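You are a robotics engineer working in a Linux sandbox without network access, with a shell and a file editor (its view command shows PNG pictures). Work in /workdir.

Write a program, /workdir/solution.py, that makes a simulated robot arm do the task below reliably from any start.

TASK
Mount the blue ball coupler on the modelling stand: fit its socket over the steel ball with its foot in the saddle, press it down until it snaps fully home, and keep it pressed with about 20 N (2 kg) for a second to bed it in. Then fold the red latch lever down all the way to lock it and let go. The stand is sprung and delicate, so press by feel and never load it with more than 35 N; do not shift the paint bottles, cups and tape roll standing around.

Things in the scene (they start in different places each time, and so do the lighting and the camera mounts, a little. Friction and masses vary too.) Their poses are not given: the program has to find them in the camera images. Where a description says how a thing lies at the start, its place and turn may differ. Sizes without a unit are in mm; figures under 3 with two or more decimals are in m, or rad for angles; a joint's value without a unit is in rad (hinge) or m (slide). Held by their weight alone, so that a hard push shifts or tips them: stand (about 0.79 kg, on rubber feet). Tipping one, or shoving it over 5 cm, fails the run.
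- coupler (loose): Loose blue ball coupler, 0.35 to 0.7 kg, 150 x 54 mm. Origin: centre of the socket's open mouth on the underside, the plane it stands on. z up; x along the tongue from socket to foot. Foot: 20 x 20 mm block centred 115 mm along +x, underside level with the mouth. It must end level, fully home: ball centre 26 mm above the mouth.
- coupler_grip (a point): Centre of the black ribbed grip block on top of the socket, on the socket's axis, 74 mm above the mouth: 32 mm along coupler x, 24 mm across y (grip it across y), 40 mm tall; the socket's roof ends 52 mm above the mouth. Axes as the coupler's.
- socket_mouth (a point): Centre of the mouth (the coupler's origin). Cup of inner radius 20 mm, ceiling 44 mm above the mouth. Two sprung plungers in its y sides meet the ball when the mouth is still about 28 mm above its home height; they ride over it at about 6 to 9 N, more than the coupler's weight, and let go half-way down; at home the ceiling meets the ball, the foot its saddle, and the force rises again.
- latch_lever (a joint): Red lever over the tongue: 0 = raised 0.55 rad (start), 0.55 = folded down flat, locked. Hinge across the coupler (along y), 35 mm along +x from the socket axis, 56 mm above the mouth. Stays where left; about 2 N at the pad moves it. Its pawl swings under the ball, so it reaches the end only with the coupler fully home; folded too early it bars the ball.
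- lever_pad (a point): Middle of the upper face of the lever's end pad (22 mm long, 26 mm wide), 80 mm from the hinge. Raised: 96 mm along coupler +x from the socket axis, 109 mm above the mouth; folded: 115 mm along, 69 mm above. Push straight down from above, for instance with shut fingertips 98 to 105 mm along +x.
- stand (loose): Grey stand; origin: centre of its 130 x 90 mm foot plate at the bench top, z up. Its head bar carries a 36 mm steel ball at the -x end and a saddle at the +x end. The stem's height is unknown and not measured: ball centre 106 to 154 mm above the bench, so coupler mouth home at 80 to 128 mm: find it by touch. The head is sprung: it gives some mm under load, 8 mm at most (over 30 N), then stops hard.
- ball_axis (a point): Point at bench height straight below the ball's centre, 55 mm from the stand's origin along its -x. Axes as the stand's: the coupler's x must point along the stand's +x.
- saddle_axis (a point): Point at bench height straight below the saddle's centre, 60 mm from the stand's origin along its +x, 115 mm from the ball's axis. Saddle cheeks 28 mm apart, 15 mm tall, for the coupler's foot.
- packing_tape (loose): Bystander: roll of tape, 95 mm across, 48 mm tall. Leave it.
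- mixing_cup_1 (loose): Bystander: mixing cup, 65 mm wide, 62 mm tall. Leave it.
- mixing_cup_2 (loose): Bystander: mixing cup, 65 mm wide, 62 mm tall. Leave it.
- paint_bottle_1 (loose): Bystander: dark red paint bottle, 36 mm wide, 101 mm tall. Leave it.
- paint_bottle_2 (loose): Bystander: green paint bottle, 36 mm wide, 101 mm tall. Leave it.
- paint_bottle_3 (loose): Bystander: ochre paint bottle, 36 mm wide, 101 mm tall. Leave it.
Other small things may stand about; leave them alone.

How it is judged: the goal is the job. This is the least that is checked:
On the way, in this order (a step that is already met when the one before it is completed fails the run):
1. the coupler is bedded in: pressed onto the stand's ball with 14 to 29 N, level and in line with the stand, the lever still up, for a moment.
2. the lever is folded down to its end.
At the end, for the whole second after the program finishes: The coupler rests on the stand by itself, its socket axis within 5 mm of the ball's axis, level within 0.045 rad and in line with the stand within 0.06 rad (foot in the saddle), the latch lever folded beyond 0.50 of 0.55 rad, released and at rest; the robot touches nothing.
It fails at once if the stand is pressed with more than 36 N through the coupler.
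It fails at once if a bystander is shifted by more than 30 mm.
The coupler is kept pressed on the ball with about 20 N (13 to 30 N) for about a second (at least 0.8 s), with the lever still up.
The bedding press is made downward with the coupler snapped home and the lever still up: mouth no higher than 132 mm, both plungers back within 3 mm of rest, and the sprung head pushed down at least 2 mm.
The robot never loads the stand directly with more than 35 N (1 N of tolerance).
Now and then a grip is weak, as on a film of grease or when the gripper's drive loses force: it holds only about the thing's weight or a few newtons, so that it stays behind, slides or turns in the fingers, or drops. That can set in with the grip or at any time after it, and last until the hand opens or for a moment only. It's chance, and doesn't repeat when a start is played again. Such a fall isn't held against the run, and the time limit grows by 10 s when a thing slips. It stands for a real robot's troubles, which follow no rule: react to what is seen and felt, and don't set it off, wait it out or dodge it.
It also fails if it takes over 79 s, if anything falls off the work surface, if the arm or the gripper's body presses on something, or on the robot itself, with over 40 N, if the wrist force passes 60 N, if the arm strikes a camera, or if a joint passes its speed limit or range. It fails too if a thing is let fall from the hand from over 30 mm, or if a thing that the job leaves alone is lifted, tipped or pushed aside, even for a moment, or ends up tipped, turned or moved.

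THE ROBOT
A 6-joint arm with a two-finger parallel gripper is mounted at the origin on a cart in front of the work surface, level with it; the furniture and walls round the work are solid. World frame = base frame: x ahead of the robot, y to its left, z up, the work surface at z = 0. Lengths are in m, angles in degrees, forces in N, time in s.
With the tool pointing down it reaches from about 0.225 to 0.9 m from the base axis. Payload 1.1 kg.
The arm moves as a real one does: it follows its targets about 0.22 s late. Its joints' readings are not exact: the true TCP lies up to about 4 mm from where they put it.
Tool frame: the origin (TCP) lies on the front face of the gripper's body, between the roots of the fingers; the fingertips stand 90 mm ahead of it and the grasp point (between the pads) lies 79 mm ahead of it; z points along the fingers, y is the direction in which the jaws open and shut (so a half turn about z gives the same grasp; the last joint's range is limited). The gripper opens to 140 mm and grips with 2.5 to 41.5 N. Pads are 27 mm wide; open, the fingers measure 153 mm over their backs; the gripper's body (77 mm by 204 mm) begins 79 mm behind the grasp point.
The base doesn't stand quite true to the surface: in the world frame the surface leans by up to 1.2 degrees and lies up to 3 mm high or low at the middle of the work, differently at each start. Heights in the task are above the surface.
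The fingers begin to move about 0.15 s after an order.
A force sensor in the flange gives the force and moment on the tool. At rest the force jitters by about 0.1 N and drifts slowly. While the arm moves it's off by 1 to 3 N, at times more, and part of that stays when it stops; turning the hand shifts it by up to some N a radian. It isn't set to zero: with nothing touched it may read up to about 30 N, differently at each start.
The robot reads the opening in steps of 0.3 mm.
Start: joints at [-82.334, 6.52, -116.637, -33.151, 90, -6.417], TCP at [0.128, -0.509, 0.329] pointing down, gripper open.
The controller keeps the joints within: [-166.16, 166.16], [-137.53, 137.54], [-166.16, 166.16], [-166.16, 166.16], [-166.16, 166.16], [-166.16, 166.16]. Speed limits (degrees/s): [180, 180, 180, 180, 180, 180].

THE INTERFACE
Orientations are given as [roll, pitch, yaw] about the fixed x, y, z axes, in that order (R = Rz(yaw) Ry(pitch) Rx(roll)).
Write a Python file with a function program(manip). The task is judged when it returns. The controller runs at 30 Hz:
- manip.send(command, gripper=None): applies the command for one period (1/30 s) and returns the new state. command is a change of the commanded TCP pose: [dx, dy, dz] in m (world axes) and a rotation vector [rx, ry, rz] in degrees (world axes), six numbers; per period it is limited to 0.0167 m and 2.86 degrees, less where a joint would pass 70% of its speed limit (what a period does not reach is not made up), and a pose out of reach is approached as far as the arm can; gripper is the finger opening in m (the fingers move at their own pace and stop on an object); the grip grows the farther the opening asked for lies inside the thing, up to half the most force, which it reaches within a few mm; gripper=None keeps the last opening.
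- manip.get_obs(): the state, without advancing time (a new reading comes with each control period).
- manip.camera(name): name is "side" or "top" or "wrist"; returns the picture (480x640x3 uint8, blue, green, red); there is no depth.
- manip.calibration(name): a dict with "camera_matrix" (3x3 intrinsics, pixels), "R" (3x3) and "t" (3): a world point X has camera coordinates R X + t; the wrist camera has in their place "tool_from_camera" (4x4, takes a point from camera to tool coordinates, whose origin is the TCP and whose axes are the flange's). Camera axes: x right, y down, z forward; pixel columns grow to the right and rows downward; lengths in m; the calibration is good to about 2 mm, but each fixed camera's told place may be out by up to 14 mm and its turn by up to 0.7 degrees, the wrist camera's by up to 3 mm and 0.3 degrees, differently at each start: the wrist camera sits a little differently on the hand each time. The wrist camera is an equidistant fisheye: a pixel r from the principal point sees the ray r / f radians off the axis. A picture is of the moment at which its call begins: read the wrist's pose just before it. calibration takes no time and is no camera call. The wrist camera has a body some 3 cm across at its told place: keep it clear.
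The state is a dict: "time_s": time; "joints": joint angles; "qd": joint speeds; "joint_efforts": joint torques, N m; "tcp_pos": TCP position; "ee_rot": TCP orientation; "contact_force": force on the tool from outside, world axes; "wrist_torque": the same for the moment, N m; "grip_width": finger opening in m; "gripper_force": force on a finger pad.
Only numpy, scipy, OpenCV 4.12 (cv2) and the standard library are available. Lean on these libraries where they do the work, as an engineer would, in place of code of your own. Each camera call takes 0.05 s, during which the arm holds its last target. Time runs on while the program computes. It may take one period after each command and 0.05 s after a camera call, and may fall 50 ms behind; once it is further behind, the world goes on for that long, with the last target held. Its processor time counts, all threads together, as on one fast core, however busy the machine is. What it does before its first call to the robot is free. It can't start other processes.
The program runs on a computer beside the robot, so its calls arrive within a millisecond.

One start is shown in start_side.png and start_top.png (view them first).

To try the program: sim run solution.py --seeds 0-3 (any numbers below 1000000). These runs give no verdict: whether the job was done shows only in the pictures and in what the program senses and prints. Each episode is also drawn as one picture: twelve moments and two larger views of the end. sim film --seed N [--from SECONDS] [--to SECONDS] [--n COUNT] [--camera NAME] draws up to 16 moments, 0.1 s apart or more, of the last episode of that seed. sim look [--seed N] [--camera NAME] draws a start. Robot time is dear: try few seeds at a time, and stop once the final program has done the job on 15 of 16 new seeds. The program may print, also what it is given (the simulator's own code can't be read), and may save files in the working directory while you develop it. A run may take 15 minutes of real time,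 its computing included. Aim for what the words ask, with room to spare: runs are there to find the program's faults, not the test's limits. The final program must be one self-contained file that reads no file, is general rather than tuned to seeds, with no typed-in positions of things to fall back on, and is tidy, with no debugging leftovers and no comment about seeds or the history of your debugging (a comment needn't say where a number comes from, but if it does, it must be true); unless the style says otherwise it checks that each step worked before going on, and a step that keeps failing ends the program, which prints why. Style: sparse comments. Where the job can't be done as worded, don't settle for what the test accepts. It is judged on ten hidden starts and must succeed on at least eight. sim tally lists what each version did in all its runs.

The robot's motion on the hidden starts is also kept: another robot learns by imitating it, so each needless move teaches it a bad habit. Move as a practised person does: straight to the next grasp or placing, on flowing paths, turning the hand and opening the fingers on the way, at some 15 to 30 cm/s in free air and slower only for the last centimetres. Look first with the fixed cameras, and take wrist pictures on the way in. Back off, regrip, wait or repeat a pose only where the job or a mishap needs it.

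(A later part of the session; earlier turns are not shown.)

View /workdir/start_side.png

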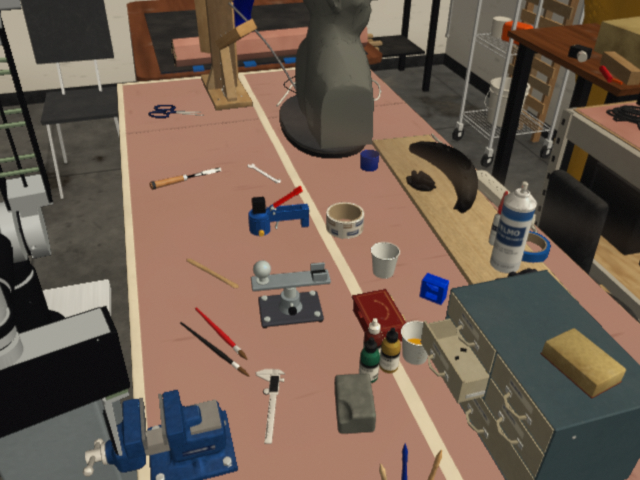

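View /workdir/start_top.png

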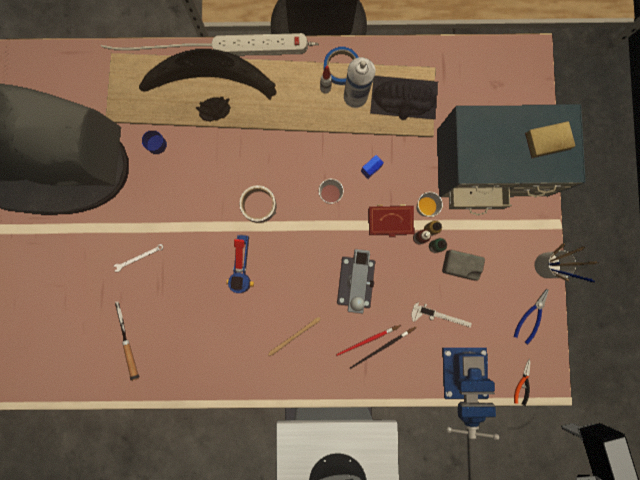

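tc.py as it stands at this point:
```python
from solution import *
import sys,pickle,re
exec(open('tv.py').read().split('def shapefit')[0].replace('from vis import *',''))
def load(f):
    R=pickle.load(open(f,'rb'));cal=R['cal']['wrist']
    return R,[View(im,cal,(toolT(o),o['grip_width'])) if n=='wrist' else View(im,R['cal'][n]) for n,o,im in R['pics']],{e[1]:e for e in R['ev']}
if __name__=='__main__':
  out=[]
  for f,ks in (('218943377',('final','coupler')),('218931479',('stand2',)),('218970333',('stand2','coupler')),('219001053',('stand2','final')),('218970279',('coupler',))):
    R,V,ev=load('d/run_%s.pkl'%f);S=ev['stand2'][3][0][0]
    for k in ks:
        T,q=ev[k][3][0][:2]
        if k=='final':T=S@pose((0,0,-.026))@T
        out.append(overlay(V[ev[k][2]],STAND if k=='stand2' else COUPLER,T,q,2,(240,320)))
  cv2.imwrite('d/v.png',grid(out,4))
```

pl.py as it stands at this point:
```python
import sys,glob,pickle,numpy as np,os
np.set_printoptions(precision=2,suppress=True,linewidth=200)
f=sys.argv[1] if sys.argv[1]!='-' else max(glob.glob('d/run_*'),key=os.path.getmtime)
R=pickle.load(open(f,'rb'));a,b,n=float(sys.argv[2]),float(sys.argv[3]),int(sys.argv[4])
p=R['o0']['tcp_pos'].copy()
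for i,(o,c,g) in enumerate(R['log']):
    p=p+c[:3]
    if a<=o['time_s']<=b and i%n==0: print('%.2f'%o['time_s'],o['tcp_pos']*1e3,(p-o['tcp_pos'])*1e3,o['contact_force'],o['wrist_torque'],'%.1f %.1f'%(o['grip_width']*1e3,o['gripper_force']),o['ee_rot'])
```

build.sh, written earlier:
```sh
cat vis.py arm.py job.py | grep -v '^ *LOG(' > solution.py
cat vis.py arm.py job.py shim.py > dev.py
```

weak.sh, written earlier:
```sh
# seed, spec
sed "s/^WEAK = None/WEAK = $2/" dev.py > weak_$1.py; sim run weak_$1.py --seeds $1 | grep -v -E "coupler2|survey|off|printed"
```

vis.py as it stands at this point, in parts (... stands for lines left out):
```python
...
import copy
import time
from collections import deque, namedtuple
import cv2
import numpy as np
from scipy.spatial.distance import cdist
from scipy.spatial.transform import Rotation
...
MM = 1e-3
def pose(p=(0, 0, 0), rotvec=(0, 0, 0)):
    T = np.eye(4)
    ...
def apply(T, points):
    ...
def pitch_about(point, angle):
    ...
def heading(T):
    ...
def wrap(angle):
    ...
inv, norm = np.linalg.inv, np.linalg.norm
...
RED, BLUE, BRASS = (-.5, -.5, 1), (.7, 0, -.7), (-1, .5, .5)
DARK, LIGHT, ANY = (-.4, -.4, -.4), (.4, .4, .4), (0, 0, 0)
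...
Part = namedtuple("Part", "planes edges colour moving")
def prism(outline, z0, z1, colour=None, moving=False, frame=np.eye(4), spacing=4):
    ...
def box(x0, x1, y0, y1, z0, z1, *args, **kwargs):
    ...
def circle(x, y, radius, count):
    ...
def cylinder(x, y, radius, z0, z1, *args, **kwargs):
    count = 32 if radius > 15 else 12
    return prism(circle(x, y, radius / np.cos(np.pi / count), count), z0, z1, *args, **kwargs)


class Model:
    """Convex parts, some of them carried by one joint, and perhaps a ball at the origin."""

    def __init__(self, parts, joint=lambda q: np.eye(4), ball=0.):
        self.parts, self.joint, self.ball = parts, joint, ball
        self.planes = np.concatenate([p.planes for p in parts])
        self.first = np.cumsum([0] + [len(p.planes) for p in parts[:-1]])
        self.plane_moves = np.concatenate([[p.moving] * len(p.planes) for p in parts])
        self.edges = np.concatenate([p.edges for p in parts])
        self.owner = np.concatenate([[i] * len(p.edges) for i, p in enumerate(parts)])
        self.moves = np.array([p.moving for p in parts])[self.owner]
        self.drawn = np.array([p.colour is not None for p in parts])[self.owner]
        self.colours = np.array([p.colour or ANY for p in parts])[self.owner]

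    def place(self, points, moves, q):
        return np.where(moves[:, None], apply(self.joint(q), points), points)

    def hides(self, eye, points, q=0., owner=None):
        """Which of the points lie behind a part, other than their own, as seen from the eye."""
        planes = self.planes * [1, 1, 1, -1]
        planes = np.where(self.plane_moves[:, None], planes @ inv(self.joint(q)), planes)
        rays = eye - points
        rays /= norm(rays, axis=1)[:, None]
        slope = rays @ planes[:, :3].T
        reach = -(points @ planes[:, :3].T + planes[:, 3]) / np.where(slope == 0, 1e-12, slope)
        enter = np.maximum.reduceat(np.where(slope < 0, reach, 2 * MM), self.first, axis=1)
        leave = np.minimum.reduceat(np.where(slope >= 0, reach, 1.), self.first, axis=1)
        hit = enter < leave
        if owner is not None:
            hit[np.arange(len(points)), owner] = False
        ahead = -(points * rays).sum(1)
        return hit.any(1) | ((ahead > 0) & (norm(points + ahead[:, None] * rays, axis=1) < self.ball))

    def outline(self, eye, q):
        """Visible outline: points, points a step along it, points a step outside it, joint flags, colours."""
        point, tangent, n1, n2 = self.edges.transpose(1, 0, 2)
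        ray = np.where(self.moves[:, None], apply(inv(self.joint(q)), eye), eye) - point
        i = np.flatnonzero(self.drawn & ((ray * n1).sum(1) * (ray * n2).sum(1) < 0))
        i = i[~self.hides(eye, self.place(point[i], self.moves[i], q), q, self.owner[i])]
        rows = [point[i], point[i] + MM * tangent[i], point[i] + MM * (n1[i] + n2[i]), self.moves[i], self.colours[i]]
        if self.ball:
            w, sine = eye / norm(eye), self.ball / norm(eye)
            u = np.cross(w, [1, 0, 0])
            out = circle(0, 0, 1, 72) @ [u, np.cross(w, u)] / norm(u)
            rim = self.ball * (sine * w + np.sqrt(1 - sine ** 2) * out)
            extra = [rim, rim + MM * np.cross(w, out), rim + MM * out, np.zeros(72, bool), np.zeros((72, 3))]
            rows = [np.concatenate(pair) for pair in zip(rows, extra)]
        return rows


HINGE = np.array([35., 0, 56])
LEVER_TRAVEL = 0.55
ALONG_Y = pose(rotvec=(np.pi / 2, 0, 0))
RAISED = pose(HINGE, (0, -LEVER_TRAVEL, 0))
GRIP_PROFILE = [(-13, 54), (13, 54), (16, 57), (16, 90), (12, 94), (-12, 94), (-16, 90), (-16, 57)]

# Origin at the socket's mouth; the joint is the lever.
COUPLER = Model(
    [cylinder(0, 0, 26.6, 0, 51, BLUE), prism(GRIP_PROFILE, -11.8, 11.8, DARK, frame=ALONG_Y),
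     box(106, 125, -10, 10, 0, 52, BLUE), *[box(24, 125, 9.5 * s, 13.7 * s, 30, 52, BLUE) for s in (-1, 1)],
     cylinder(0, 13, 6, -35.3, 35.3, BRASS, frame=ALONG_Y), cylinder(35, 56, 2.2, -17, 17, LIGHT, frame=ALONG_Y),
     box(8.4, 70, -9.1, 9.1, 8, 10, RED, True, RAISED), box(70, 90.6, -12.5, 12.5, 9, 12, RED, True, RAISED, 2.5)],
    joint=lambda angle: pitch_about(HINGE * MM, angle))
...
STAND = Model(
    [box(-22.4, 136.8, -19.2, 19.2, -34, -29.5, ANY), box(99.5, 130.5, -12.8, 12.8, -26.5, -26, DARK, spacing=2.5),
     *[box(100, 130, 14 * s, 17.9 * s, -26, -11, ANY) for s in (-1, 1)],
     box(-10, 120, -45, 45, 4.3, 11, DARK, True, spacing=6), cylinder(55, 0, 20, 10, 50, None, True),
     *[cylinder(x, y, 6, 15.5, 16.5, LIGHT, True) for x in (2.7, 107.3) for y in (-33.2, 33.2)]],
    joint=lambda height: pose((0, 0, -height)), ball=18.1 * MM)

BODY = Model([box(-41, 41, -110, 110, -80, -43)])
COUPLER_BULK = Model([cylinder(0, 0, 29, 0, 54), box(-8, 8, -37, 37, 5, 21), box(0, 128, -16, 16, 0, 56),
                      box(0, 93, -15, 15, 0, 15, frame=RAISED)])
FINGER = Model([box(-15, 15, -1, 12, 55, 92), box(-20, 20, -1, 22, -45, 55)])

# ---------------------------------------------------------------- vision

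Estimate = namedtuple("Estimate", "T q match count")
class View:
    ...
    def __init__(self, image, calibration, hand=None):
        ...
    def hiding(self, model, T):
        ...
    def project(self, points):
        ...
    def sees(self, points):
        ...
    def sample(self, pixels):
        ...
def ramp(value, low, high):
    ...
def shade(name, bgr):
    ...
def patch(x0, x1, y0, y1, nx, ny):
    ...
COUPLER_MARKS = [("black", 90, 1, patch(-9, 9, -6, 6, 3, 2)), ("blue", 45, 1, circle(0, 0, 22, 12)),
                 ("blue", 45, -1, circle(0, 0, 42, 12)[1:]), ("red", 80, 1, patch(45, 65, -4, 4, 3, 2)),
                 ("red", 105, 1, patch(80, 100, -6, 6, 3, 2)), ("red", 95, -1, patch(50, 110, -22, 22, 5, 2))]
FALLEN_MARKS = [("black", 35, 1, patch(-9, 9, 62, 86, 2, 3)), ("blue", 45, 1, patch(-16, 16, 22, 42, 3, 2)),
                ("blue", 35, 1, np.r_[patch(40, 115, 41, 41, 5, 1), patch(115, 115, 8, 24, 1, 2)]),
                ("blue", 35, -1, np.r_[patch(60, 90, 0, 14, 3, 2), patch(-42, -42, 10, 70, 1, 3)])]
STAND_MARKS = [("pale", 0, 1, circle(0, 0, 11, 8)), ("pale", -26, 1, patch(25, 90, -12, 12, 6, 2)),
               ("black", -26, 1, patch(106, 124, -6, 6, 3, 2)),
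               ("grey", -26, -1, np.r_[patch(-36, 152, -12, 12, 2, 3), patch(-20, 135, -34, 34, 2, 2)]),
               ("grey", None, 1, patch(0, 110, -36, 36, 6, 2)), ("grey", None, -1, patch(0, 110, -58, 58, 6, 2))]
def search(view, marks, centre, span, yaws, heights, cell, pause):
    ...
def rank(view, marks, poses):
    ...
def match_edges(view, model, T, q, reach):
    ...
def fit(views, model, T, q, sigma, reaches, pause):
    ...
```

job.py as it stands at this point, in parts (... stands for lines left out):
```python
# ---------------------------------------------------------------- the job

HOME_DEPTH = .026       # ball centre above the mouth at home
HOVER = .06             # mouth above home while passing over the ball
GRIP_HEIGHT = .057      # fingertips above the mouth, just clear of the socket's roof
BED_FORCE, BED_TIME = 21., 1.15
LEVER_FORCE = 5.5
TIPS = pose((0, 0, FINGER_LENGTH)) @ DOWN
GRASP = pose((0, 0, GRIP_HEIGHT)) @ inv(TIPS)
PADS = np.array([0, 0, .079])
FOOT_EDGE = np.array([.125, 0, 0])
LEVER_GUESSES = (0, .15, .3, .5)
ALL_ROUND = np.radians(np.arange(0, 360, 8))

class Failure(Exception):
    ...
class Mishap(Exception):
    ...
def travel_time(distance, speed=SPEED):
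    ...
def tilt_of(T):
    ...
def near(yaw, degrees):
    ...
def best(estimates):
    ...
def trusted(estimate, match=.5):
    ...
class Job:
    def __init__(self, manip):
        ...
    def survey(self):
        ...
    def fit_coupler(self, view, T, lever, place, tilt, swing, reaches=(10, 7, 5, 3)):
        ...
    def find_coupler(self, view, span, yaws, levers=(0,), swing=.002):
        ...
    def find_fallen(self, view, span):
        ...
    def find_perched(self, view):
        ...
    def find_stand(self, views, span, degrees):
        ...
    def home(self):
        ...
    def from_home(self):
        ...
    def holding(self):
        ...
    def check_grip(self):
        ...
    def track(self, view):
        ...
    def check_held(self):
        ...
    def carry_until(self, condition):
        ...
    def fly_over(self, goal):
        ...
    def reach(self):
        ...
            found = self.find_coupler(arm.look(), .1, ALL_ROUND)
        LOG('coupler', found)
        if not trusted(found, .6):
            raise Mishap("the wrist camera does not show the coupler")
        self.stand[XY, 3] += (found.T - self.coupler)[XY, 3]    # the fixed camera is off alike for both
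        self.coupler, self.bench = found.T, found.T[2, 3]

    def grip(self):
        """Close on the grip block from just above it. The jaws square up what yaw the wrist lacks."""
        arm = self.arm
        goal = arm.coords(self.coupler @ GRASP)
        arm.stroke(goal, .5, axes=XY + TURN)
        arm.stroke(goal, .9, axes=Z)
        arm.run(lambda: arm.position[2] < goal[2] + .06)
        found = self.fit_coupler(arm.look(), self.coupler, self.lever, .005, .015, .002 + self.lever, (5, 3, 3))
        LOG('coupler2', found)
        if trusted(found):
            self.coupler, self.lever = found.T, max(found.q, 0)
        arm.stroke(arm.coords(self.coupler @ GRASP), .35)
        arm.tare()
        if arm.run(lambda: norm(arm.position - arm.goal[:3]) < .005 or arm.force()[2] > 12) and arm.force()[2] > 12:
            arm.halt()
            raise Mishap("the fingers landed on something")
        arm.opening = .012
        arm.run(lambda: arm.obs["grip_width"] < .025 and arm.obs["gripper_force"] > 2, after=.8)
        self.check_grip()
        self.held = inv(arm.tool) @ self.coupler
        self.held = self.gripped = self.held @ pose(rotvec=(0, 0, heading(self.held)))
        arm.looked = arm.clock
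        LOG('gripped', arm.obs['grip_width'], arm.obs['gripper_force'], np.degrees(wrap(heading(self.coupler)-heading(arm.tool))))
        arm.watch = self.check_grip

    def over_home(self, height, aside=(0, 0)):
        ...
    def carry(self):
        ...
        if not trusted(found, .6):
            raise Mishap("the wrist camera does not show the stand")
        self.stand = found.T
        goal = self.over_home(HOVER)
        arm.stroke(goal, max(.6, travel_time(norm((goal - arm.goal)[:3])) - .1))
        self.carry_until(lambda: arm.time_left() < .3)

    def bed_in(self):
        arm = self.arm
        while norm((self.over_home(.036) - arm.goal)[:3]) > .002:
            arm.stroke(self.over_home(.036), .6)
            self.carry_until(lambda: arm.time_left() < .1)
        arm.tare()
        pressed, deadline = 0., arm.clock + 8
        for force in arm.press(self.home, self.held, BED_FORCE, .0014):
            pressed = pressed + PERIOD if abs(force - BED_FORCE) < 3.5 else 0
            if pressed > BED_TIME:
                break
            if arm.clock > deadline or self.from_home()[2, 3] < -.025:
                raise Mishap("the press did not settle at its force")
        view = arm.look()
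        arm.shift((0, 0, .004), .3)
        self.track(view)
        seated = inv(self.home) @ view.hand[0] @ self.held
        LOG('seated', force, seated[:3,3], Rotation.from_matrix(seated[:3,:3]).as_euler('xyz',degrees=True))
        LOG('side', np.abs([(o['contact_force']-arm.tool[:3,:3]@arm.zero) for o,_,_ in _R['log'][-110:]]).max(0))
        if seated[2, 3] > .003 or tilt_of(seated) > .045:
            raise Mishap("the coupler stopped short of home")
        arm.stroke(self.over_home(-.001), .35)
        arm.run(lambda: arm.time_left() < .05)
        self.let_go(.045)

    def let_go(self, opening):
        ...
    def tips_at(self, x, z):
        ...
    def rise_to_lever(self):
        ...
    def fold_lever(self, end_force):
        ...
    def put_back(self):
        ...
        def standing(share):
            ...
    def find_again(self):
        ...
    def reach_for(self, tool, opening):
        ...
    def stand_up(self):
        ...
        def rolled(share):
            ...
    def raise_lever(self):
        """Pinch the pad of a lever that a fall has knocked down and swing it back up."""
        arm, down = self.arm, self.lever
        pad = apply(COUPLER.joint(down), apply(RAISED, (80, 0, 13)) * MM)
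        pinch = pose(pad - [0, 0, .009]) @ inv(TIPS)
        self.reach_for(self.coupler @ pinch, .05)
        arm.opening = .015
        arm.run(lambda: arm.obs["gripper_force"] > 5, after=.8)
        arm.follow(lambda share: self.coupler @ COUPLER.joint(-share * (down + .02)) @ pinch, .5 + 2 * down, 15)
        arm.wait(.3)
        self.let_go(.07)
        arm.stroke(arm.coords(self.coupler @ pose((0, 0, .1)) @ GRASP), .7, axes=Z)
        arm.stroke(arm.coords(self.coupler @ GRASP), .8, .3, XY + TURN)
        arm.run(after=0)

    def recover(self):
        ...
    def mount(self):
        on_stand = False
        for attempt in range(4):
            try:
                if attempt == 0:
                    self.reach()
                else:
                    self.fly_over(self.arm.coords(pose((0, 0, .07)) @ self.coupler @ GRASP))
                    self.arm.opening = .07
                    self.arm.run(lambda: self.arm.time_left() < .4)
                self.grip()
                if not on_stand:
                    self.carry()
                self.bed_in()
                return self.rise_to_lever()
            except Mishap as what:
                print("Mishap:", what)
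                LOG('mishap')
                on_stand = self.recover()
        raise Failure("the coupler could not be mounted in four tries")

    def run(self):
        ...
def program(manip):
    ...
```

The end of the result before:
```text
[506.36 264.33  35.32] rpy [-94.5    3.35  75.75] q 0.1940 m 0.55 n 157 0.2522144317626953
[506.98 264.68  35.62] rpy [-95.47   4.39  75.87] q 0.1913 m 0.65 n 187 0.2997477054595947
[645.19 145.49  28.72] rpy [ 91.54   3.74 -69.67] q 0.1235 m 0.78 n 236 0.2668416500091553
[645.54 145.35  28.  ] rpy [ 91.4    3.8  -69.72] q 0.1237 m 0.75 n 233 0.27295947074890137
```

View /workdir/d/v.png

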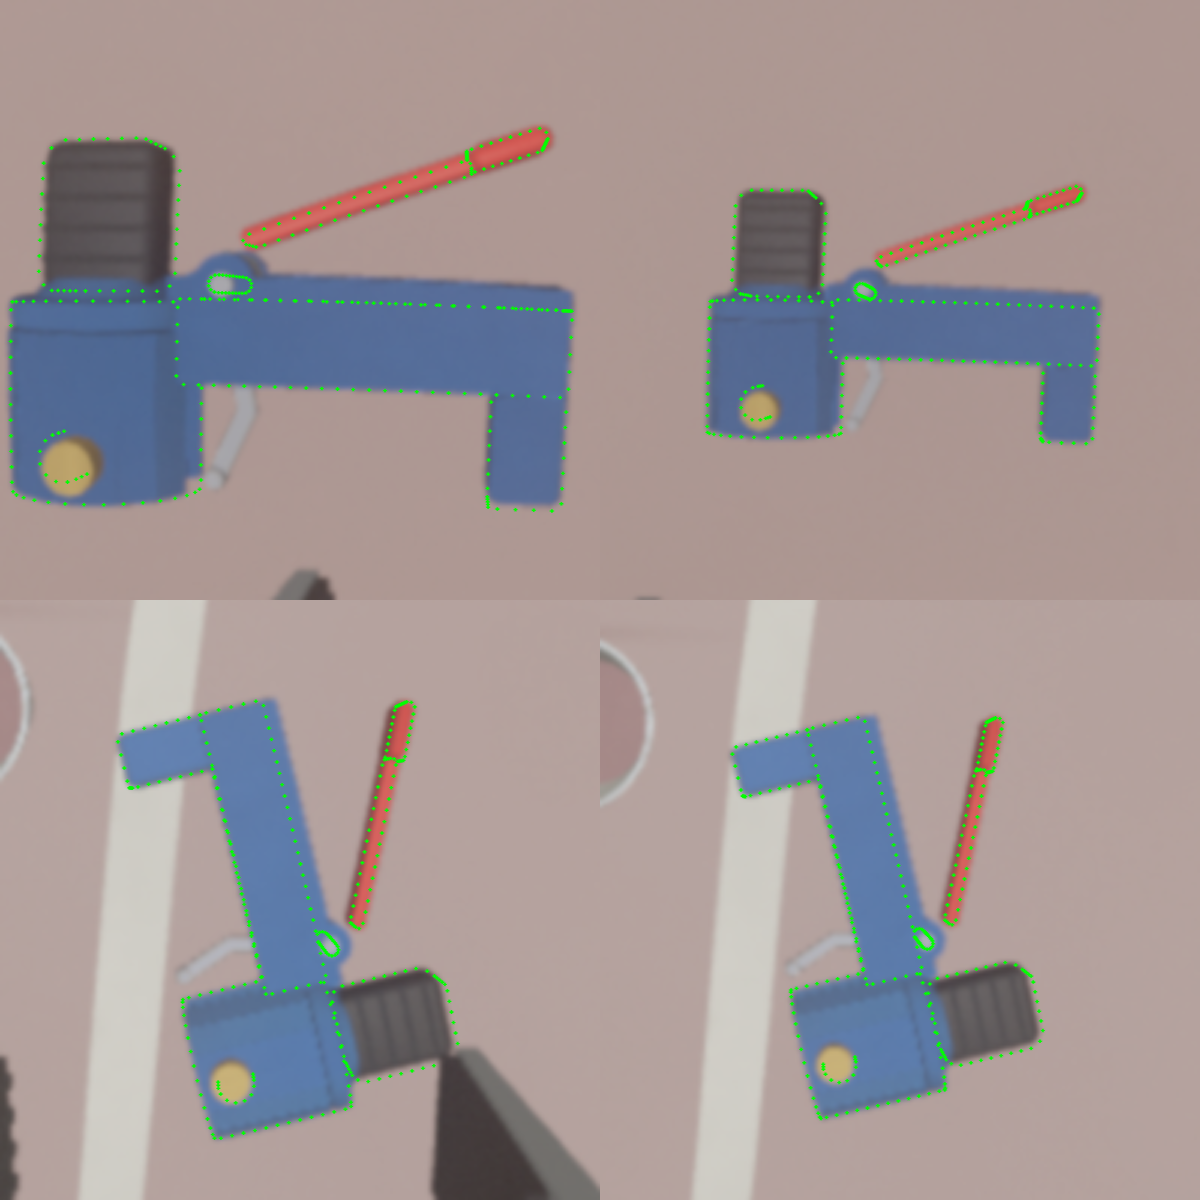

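```bash
cd /workdir; sed -i 's/box(106, 125, -10, 10, 0, 52, BLUE), \*\[box(24, 125, 9.5 \* s, 13.7 \* s, 30, 52, BLUE)/box(105, 125, -10, 10, 0, 57, BLUE), *[box(24, 125, 9.4 * s, 13.5 * s, 30, 57, BLUE)/; s/cylinder(0, 13, 6, -35.3/cylinder(0, 11, 6, -35.3/; s/box(0, 128, -16, 16, 0, 56)/box(0, 128, -16, 16, 0, 59)/' vis.py; sed -i 's/pad - \[0, 0, .009\]/pad - [0, 0, .008]/' job.py; sh build.sh
cat > ti.py <<'E'
from tc import *
import glob,os
rows=[]
for f in sorted(glob.glob('d/run_*'),key=os.path.getmtime)[-12:]:
    R,V,ev=load(f);S=ev['stand2'][3][0][0]@pose((0,0,-.026));r=[]
    for k in ('coupler2','held','mounted'):
        e=[e for e in R['ev'] if e[1]==k][0];T,q,m,n=e[3][0];v=V[e[2]]
        T={'coupler2':T,'held':v.hand[0]@inv(DOWN)@T,'mounted':S@T}[k]
        x=fit([v],COUPLER,T,0,[.005,.005,.005,.05,.05,.1,.002],(5,4,3,3),nop);d=inv(T)@x.T
        r+=[d[0,3]*1e3,d[2,3]*1e3,-np.degrees(d[2,0]),x.match-m]
    rows.append(r)
print(np.mean(rows,0).reshape(3,4));print(np.std(rows,0).reshape(3,4))
E
python3 ti.py; sh weak.sh 46 "('gripped',0.75,0.25,.027)" >a1 & sh weak.sh 42 "('gripped',1.6,99,.0241)" > a2; wait; cat a1 a2
```

```text
[[-0.26  0.1   0.25 -0.02]
 [-0.22  0.2   0.14  0.02]
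 [-0.3   0.    0.28 -0.04]]
[[0.19 0.7  0.17 0.02]
 [0.07 0.05 0.05 0.03]
 [0.16 0.19 0.15 0.01]]
seed 46: ran (36.17 s, 0.08 s of it while the program computed)
  peaks (forces smoothed over 0.04 s; joint_speed as a share of its limit): {'wrist_N': 17.69, 'joint_speed': 0.59}
    3.55 coupler [686.8 124.4   1.3] rpy [   0.71   -0.15 -110.71] q 0.0000 m 0.84 n 220
    4.93 gripped 0.0241 20.5568 -0.0151
    Mishap: the coupler left the fingers
    6.18 mishap
    7.43 again [623.5 132.   -0.5] rpy [   0.2     0.12 -108.17] q 0.2721 m 0.17 n 48
    7.63 again [ 491.9 -152.3  112.7] rpy [0.28 6.65 7.45] q 0.0000 m 0.29 n 10
    8.03 again [645.8 145.7  28.6] rpy [ 91.83   3.85 -70.49] q 0.1165 m 0.82 n 237
    15.98 again [672.3 157.6   0.6] rpy [  0.56  -0.42 -70.29] q 0.1248 m 0.62 n 168
    22.23 again [673.1 153.1   0.3] rpy [  0.17  -0.63 -70.03] q 0.0495 m 0.83 n 213
    23.88 gripped 0.0238 20.6192 0.0532
    26.47 stand2 [ 486.1 -143.3  133.2] rpy [-0.93 -0.92  6.32] q 0.1325 m 0.86 n 447
    30.73 seated 20.8123 [ 0.0012  0.0002 -0.0033] [ 0.2731 -0.3777 -0.103 ]
    31.95 mounted [1.1 0.1 0.5] rpy [ 0.34  0.6  -0.05] q 0.0424 m 0.78 n 195
    33.88 lever [-3.6735  0.7897  7.3069] -0.0004
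    34.87 final [ 1.4 -0.1  0.7] rpy [0.35 0.61 0.04] q 0.5373 m 0.56 n 76
    Coupler mounted, bedded in and locked.
    /workdir/d/run_220018410.pkl
seed 46 drawn, picture: /workdir/pics/film_42_46.png
1 run
seed 42: ran (29.09 s, 0.11 s of it while the program computed)
  peaks (forces smoothed over 0.04 s; joint_speed as a share of its limit): {'wrist_N': 17.36, 'joint_speed': 0.41}
    4.04 coupler [534.4 384.    8.7] rpy [ -0.75   0.38 168.87] q 0.0002 m 0.81 n 234
    5.42 gripped 0.0238 20.6511 -0.0457
    Mishap: the coupler left the fingers
    7.69 mishap
    8.94 again [543.3 264.9   4.6] rpy [-0.47 -0.69 92.45] q 0.2629 m 0.85 n 239
    14.96 again [541.9 264.6   6.4] rpy [-0.38 -0.37 92.92] q 0.0213 m 0.84 n 215
    16.61 gripped 0.0241 20.6083 -0.0619
    19.32 stand2 [544.6  88.7 115.7] rpy [ 0.38 -0.84  9.65] q 0.1147 m 0.89 n 501
    23.73 seated 20.5827 [ 0.0012  0.0007 -0.0035] [ 0.5881 -0.3923  0.0258]
    24.98 mounted [1.1 0.1 0.8] rpy [0.06 0.51 0.23] q 0.0152 m 0.79 n 196
    26.81 lever [-2.9467 -0.0399  6.8981] 0.0001
    27.79 final [ 1.2 -0.1  0.9] rpy [0.08 0.51 0.17] q 0.5415 m 0.54 n 73
    Coupler mounted, bedded in and locked.
    /workdir/d/run_219998772.pkl
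seed 42 drawn, picture: /workdir/pics/film_41_42.png
1 run
```

```bash
cd /workdir; sim film --seed 46 --from 8 --to 23 --n 16 --camera side; python3 pl.py d/run_220018410.pkl 9.5 22 7 | cut -c1-145
```

View /workdir/pics/film_42_46.png

```text
picture: /workdir/pics/part_3_46.png
9.57 [585.22 105.97 333.11] [-11.37   5.59 -23.68] [ 3.08 -3.63  4.24] [-0.03 -0.07 -0.04] 50.1 0.0 [-177.14    0.93   -1.2 ]
9.80 [574.9  109.82 305.17] [ -5.51   3.35 -41.51] [ 3.   -5.11  4.17] [-0.01 -0.06 -0.06] 50.1 0.0 [-176.46    0.09   13.22]
10.03 [571.15 111.19 260.02] [ -1.85   2.01 -43.05] [ 2.99 -4.73  3.87] [-0.02 -0.07 -0.06] 50.1 0.0 [-176.23   -0.13   18.56]
10.27 [570.78 111.33 213.51] [ -1.49   1.87 -36.68] [ 3.58 -4.1   3.32] [-0.01 -0.07 -0.06] 50.1 0.0 [-176.19   -0.14   19.3 ]
10.50 [570.14 111.28 177.2 ] [ -0.84   1.92 -14.13] [ 3.2  -4.41  2.72] [-0.02 -0.07 -0.06] 50.1 0.0 [-176.15    0.     19.37]
10.73 [570.22 112.15 162.77] [ -0.92   1.06 -23.08] [ 3.28 -4.71  4.11] [-0.01 -0.07 -0.06] 50.1 0.0 [-176.21   -0.25   19.45]
10.97 [569.84 112.6  135.97] [ -0.55   0.61 -25.8 ] [ 3.02 -4.68  4.2 ] [-0.01 -0.07 -0.06] 50.1 0.0 [-176.19   -0.18   19.5 ]
11.20 [569.13 112.55 110.6 ] [ 0.17  0.65 -5.86] [ 2.84 -4.7   3.68] [-0.02 -0.07 -0.05] 50.1 0.0 [-176.14    0.01   19.5 ]
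11.43 [569.54 112.76 106.48] [-0.24  0.44 -1.74] [ 2.93 -4.69  4.2 ] [ 0.03 -0.03 -0.07] 49.9 0.2 [-176.17   -0.17   19.51]
11.67 [569.58 112.79 106.04] [-0.29  0.41 -1.3 ] [ 3.56 -4.42  3.99] [-0.01 -0.07 -0.06] 45.2 0.0 [-176.18   -0.18   19.52]
11.90 [569.41 113.12 105.88] [-0.12  0.08 -1.14] [ 3.19 -4.08  4.91] [ 0.32  0.04 -0.04] 32.1 20.6 [-176.14   -0.2    19.55]
12.13 [569.38 113.08 105.75] [-0.09  0.12 -1.01] [ 2.   -3.76  6.22] [ 0.4   0.18 -0.02] 32.4 12.8 [-176.16   -0.18   19.56]
12.37 [569.36 113.06 105.66] [-0.01  0.17 -0.73] [ 1.87 -3.71  6.62] [ 0.46  0.27 -0.  ] 32.4 10.1 [-176.16   -0.17   19.55]
12.60 [569.34 113.03 105.68] [1.81 0.88 5.1 ] [ 4.46 -2.52  4.7 ] [ 0.62 -0.26 -0.03] 32.4 9.8 [-176.17   -0.15   19.53]
12.83 [570.52 112.58 111.4 ] [ 8.16  4.36 15.79] [ 3.   -4.57 -0.74] [ 0.08  0.09 -0.04] 32.4 7.1 [-176.35    0.28   19.41]
13.07 [580.78 116.47 130.25] [12.41  6.5  15.39] [ 2.61 -5.05  0.44] [-0.05  0.17 -0.08] 32.1 4.3 [-176.9    -0.08   19.43]
13.30 [596.16 123.2  148.25] [15.81  7.74 10.89] [ 2.61 -5.98  1.93] [-0.15  0.2  -0.08] 32.1 3.2 [-177.6    -0.2    19.48]
13.53 [615.5  131.48 161.94] [17.92  8.67  4.53] [ 2.85 -5.06  2.15] [-0.17  0.05 -0.09] 32.1 2.3 [-178.35   -0.31   19.5 ]
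13.77 [637.13 140.8  168.43] [17.93  8.75 -1.28] [ 3.28 -5.4   2.56] [-0.15 -0.07 -0.07] 32.1 1.5 [-179.07   -0.32   19.51]
14.00 [657.49 149.83 168.48] [11.01  5.6  -4.19] [ 3.8  -4.61  4.09] [ 0.03 -0.08 -0.05] 32.1 0.0 [-179.63   -0.31   19.52]
14.23 [668.31 156.05 165.27] [ 3.13  0.69 -1.96] [ 3.25 -2.14  5.15] [ 0.59  0.1  -0.14] 32.1 3.7 [-179.83   -0.2    19.59]
14.47 [671.02 157.07 164.84] [ 0.42 -0.33 -1.53] [ 0.51 -0.94  7.64] [ 0.81  0.56 -0.09] 32.1 3.1 [-179.92   -0.2    19.58]
14.70 [671.27 156.9  164.27] [ 0.17 -0.17 -0.96] [ 0.27 -1.29  7.72] [ 0.74  0.56 -0.09] 32.1 3.1 [-179.99   -0.14   19.57]
14.93 [671.41 155.46 163.22] [0.03 1.27 2.61] [ 2.61 -4.88  3.98] [ 0.03 -0.06 -0.06] 49.6 0.0 [179.82  -0.    19.49]
15.17 [670.83 155.55 168.66] [ 0.61  1.19 29.91] [ 3.43 -4.04  1.89] [ 0.03 -0.04 -0.06] 49.9 0.0 [179.95   0.2   19.49]
15.40 [671.92 155.8  205.67] [-0.48  0.93 29.77] [ 4.45 -4.78  3.16] [ 0.03 -0.05 -0.06] 50.1 0.0 [179.92  -0.1   19.49]
15.63 [672.22 155.91 236.4 ] [-0.77  0.82  3.6 ] [ 3.66 -5.01  2.81] [ 0.03 -0.04 -0.06] 50.1 0.0 [179.91  -0.32  19.49]
15.92 [671.39 155.86 239.49] [0.05 0.88 0.51] [ 2.87 -4.74  3.16] [ 0.04 -0.05 -0.06] 50.1 0.0 [179.99  -0.03  19.49]
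16.15 [671.52 155.9  240.32] [ 0.33 -0.32  0.42] [ 2.51 -4.73  2.87] [ 0.03 -0.04 -0.06] 50.1 0.0 [179.99  -0.08  19.46]
16.38 [672.26 154.16 241.94] [ 3.5  -9.76  1.91] [ 3.12 -4.16  2.71] [ 0.04 -0.04 -0.04] 50.1 0.0 [179.99  -0.12  16.8 ]
16.62 [676.64 142.03 244.84] [  5.6  -16.15  -0.68] [ 3.01 -4.04  3.25] [ 0.03 -0.05 -0.05] 50.1 0.0 [179.99  -0.26   5.15]
16.85 [683.01 123.94 246.34] [  5.8  -16.84  -2.19] [ 3.07 -4.1   3.6 ] [ 0.   -0.04 -0.02] 50.1 0.0 [-179.96   -0.47  -11.72]
17.08 [689.57 105.2  246.3 ] [  5.82 -16.87  -2.15] [ 2.58 -3.34  1.98] [-0.01 -0.03 -0.01] 50.1 0.0 [-179.83   -0.56  -29.39]
17.32 [696.15  86.44 246.3 ] [  5.49 -15.98  -2.15] [ 2.14 -2.79  3.72] [-0.02 -0.02  0.01] 50.1 0.0 [-179.64   -0.61  -47.11]
17.55 [701.94  69.83 246.27] [ 2.62 -7.72 -2.34] [ 3.04 -2.51  3.48] [-0.04 -0.01  0.02] 50.1 0.0 [-179.44   -0.58  -62.52]
17.78 [704.39  62.69 244.52] [  0.31  -0.96 -16.14] [ 2.92 -1.74  4.03] [-0.04  0.02  0.03] 50.1 0.0 [-179.39   -0.53  -69.15]
18.02 [705.3   61.64 224.61] [ -0.59   0.09 -28.76] [ 3.24 -2.41  3.49] [-0.03 -0.    0.04] 50.1 0.0 [-179.34   -0.57  -70.17]
18.25 [704.48  61.29 194.14] [ 0.22  0.44 -9.96] [ 2.76 -2.67  2.9 ] [-0.03 -0.01  0.03] 50.1 0.0 [-179.61   -0.48  -70.28]
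18.48 [704.82  61.19 185.92] [-0.12  0.54 -1.77] [ 2.82 -2.63  3.87] [-0.03 -0.    0.03] 50.1 0.0 [-179.46   -0.53  -70.29]
18.72 [704.93  61.18 185.57] [-0.23  0.55 -1.42] [ 2.88 -2.34  3.94] [-0.03  0.    0.03] 50.1 0.0 [-179.4    -0.56  -70.29]
18.95 [704.77  61.02 185.14] [-0.08  0.73 -0.97] [ 2.24 -2.65  4.47] [-0.08  0.13  0.01] 25.8 20.7 [-179.45   -0.57  -70.31]
19.18 [704.64  61.12 185.02] [-1.75  5.58  1.76] [ 1.48 -0.4   5.  ] [0.4  0.21 0.05] 25.8 20.7 [-179.44   -0.75  -70.37]
19.42 [702.22  66.33 186.63] [-2.37  8.75  4.  ] [ 3.03 -2.78  3.05] [0.14 0.2  0.09] 25.8 20.7 [-179.61   -3.48  -70.39]
19.65 [699.39  75.09 191.1 ] [-1.2   4.57  1.33] [ 2.21 -3.5   2.41] [-0.02  0.42  0.15] 25.8 20.8 [-179.54   -7.11  -70.33]
19.88 [698.19  78.71 192.71] [ 0.    0.94 -0.29] [ 1.25 -3.49  2.45] [-0.05  0.56  0.18] 25.8 20.8 [-179.5    -8.63  -70.34]
20.12 [698.09  78.98 192.77] [ 0.1   0.68 -0.34] [ 1.19 -3.59  2.11] [0.03 0.61 0.19] 25.8 20.8 [-179.5    -8.8   -70.37]
20.35 [698.46  79.16 193.56] [-0.26  0.49 -0.12] [ 3.29 -3.    2.91] [0.08 0.04 0.03] 62.9 0.0 [-179.33   -8.86  -70.44]
20.58 [697.88  79.12 196.64] [ 0.3   0.57 20.77] [ 2.81 -3.03  2.1 ] [0.09 0.05 0.03] 70.1 0.0 [-179.51   -8.81  -70.4 ]
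20.82 [698.06  80.3  223.75] [-5.29 14.74 21.49] [ 2.47 -2.65  3.12] [0.06 0.03 0.03] 70.1 0.0 [-179.4    -8.72  -70.38]
21.05 [691.1  101.76 246.3 ] [-13.32  35.85   1.26] [ 2.9  -3.21  4.11] [0.02 0.02 0.04] 70.1 0.0 [-179.22   -6.45  -70.42]
21.28 [677.24 140.33 248.09] [-6.59 17.5  -0.53] [ 2.76 -2.02  3.54] [0.04 0.02 0.03] 70.1 0.0 [-179.4    -2.47  -70.22]
21.52 [671.35 155.91 248.07] [-0.8   2.2  -0.52] [ 3.39 -2.91  3.71] [-0.01  0.01  0.03] 70.1 0.0 [-179.46   -0.78  -70.24]
21.75 [670.11 157.05 247.31] [0.44 1.06 0.25] [ 3.3  -2.42  3.59] [-0.03  0.01  0.03] 70.1 0.0 [-179.78   -0.38  -70.31]
```

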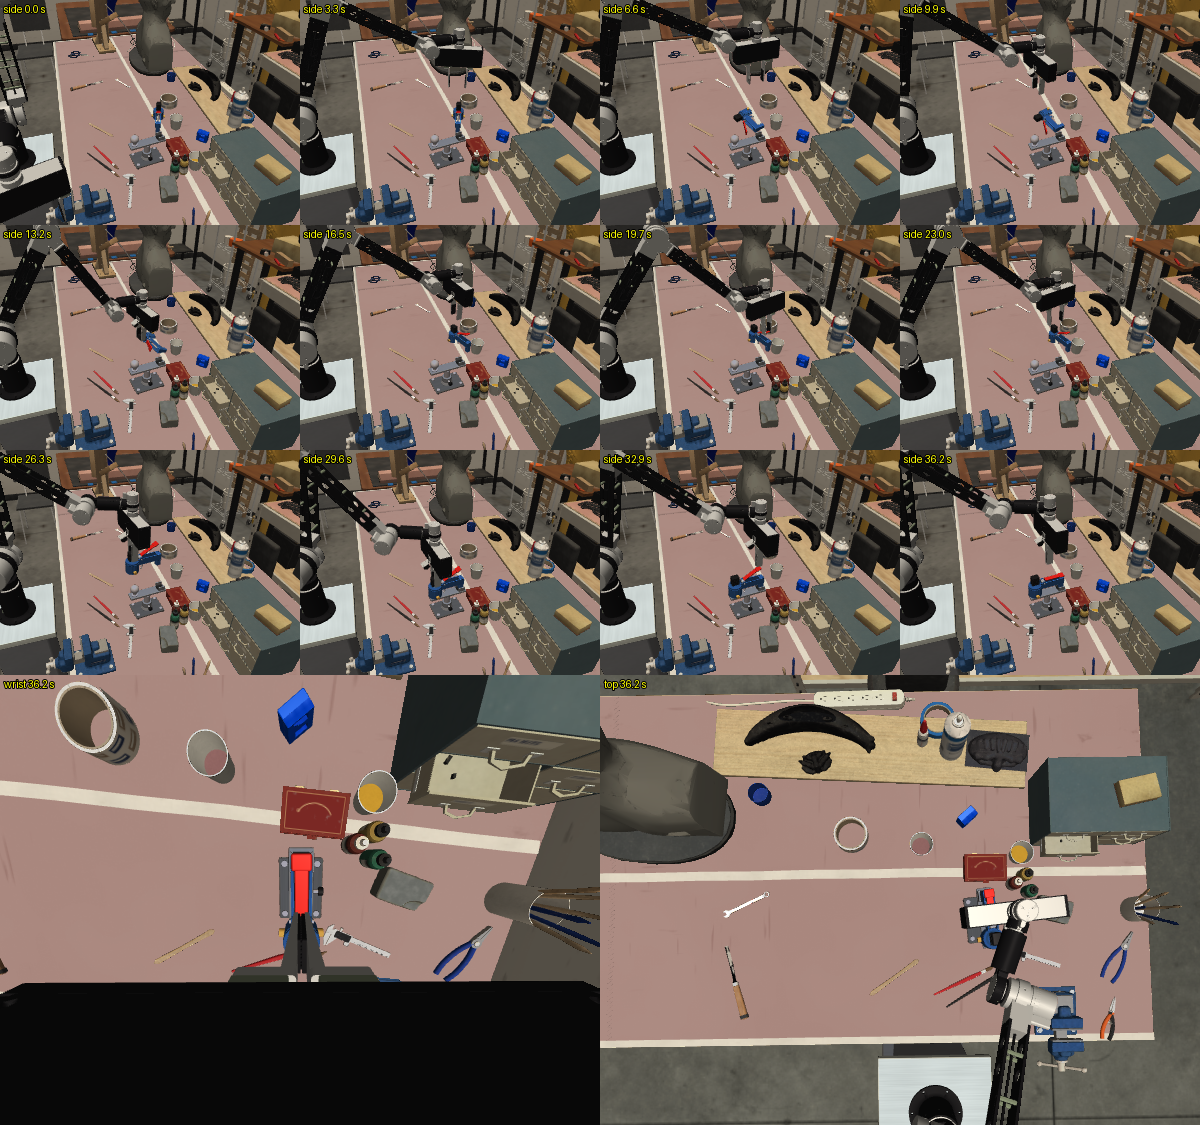

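```bash
cd /workdir; python3 - <<'E'
s=open('job.py').read()
def rep(a,b,new):
    global s
    i=s.index(a);j=s.index(b,i);s=s[:i]+new+s[j:]
rep("    def bed_in","            if pressed > BED_TIME",'''    def lower_to_ball(self):
        arm = self.arm
        while norm((self.over_home(.036) - arm.goal)[:3]) > .002:
            arm.stroke(self.over_home(.036), .6)
            self.carry_until(lambda: arm.time_left() < .1)
        arm.tare()

    def level_on_ball(self):
        """Level a coupler gripped where it sat on the ball, whose weight the stand already bears."""
        arm = self.arm
        arm.stroke(self.over_home(self.from_home()[2, 3]), .8)
        arm.run(after=.1)
        arm.zero += [0, 0, TYPICAL_WEIGHT]

    def bed_in(self):
        arm = self.arm
        pressed, deadline = 0., arm.clock + 8
        for force in arm.press(self.home, self.held, BED_FORCE, .0014):
            pressed = pressed + PERIOD if abs(force - BED_FORCE) < 3.5 else 0
''')
s=s.replace('''                if not on_stand:
                    self.carry()
''','''                if on_stand:
                    self.level_on_ball()
                else:
                    self.carry()
                    self.lower_to_ball()
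''').replace("LEVER_FORCE = 5.5","LEVER_FORCE = 5.5\nTYPICAL_WEIGHT = 5.")
s=s.replace('''        if arm.run(lambda: norm(arm.position - arm.goal[:3]) < .005 or arm.force()[2] > 12) and arm.force()[2] > 12:
            arm.halt()
            raise''','''        arm.run(lambda: norm(arm.position - arm.goal[:3]) < .01 or arm.force()[2] > 12)
        if arm.force()[2] > 12:
            raise''')
s=s.replace('''    def grip(self):''','''    def grip(self):''')
open('job.py','w').write(s)
E
sh build.sh; sh weak.sh 45 "('stand2',1.05,.3,.028)" > a1 & sh weak.sh 44 "('stand2',.45,.3,.028)" > a2 & sh weak.sh 112 None > a3; wait; cat a1 a2 a3
cat > sp.py <<'E'
import sys,pickle,numpy as np,cv2
im=np.full((330*(len(sys.argv)-1),1500,3),255,np.uint8)
for k,f in enumerate(sys.argv[1:]):
    R=pickle.load(open(f,'rb'));t=np.array([l[0]['time_s'] for l in R['log']]);p=np.array([l[0]['tcp_pos'] for l in R['log']]);y=np.unwrap([l[0]['ee_rot'][2] for l in R['log']],period=360)
    v=np.linalg.norm(np.diff(p,axis=0),axis=1)/np.diff(t);w=abs(np.diff(y)/np.diff(t));b=330*k+310
    for s in range(0,19): cv2.line(im,(s*80,b),(s*80,b-300),(220,220,220))
    for s in range(5): cv2.line(im,(0,b-s*70),(1500,b-s*70),(220,220,220))
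    for a,c in ((v*700,(255,0,0)),(w*2,(0,160,0)),(p[1:,2]*700,(0,0,255))): cv2.polylines(im,[np.c_[t[1:]*80,b-a].astype(np.int32)],0,c,2)
cv2.imwrite('d/v.png',im)
E
python3 sp.py $(grep pkl a3) $(sed -n '/seed 104: ran/,/seed 105/p' o.txt | grep pkl) $(sed -n '/seed 105: ran/,/seed 106/p' o.txt | grep pkl)
```

View /workdir/d/v.png

```text
seed 45: ran (19.81 s, 0.09 s of it while the program computed)
  peaks (forces smoothed over 0.04 s; joint_speed as a share of its limit): {'wrist_N': 24.72, 'joint_speed': 0.34}
    3.66 coupler [402.4 326.6   3.7] rpy [  0.39   0.46 -13.38] q 0.0002 m 0.69 n 191
    4.97 gripped 0.0238 20.7358 -0.0116
    7.84 stand2 [ 443.7 -103.9  128.9] rpy [-0.47 -0.17 14.79] q 0.1281 m 0.86 n 477
    14.38 seated 21.2232 [-0.0112  0.0004 -0.0077] [-0.017   0.0164  0.125 ]
    15.62 mounted [ 2.1  0.5 -0.2] rpy [ 0.08  0.25 -0.02] q 0.0106 m 0.78 n 196
    17.52 lever [-4.0716  0.7776  7.5135] -0.0
    18.51 final [ 2.4  0.3 -0. ] rpy [ 0.1   0.24 -0.08] q 0.5596 m 0.61 n 81
    Coupler mounted, bedded in and locked.
    /workdir/d/run_220114917.pkl
seed 45 drawn, picture: /workdir/pics/film_43_45.png
1 run
seed 44: ran (19.98 s, 0.1 s of it while the program computed)
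  peaks (forces smoothed over 0.04 s; joint_speed as a share of its limit): {'wrist_N': 17.93, 'joint_speed': 0.33}
    3.50 coupler [570.3 169.3  -3.3] rpy [-0.24  0.27 -3.38] q 0.0002 m 0.62 n 176
    4.78 gripped 0.0249 2.2168 0.018
    7.22 stand2 [ 438.1 -102.8  141.8] rpy [-1.57 -0.46 22.05] q 0.1408 m 0.69 n 347
    Mishap: the coupler slipped in the fingers
    8.03 mishap
    Mishap: the coupler left the fingers
    9.62 again [ 426.3 -118.1   27.1] rpy [-0.65  0.04 25.04] q 0.2416 m 0.35 n 91
    9.92 again [ 439.7 -101.2  116.1] rpy [ 1.1  -0.42 22.45] q 0.0489 m 0.80 n 219
    11.40 gripped 0.0241 20.62 0.0146
    14.42 seated 21.3553 [ 0.0008  0.0008 -0.005 ] [-0.1326 -0.3785  0.1491]
    15.67 mounted [0.8 0.8 0.7] rpy [ 0.04  0.23 -0.35] q 0.0436 m 0.76 n 189
    17.70 lever [-3.7935  0.8345  7.1442] -0.0026
    18.68 final [0.4 0.6 0.7] rpy [ 0.05  0.19 -0.39] q 0.5265 m 0.53 n 74
    Coupler mounted, bedded in and locked.
    /workdir/d/run_220119378.pkl
seed 44 drawn, picture: /workdir/pics/film_44_44.png
1 run
seed 112: ran (17.48 s, 0.08 s of it while the program computed)
  peaks (forces smoothed over 0.04 s; joint_speed as a share of its limit): {'wrist_N': 15.04, 'joint_speed': 0.44}
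    3.18 coupler [482.3 121.5  -2.4] rpy [-0.81  0.78 76.69] q 0.0001 m 0.75 n 199
    4.50 gripped 0.0249 2.2364 -0.0435
    7.72 stand2 [569.1 161.8 118.1] rpy [ -0.12  -1.32 -22.06] q 0.1227 m 0.79 n 446
    12.08 seated 20.4676 [ 0.0003 -0.0002 -0.0028] [-0.173  -0.3881  0.0284]
    13.30 mounted [ 0.8 -0.3  3.2] rpy [-0.54 -0.11 -0.03] q 0.0132 m 0.77 n 190
    15.20 lever [-4.4335  0.3581  6.8608] -0.0
    16.18 final [ 0.5 -0.6  3.3] rpy [-0.53 -0.14 -0.32] q 0.5370 m 0.51 n 70
    Coupler mounted, bedded in and locked.
    /workdir/d/run_220114828.pkl
seed 112 drawn, picture: /workdir/pics/film_45_112.png
1 run
```

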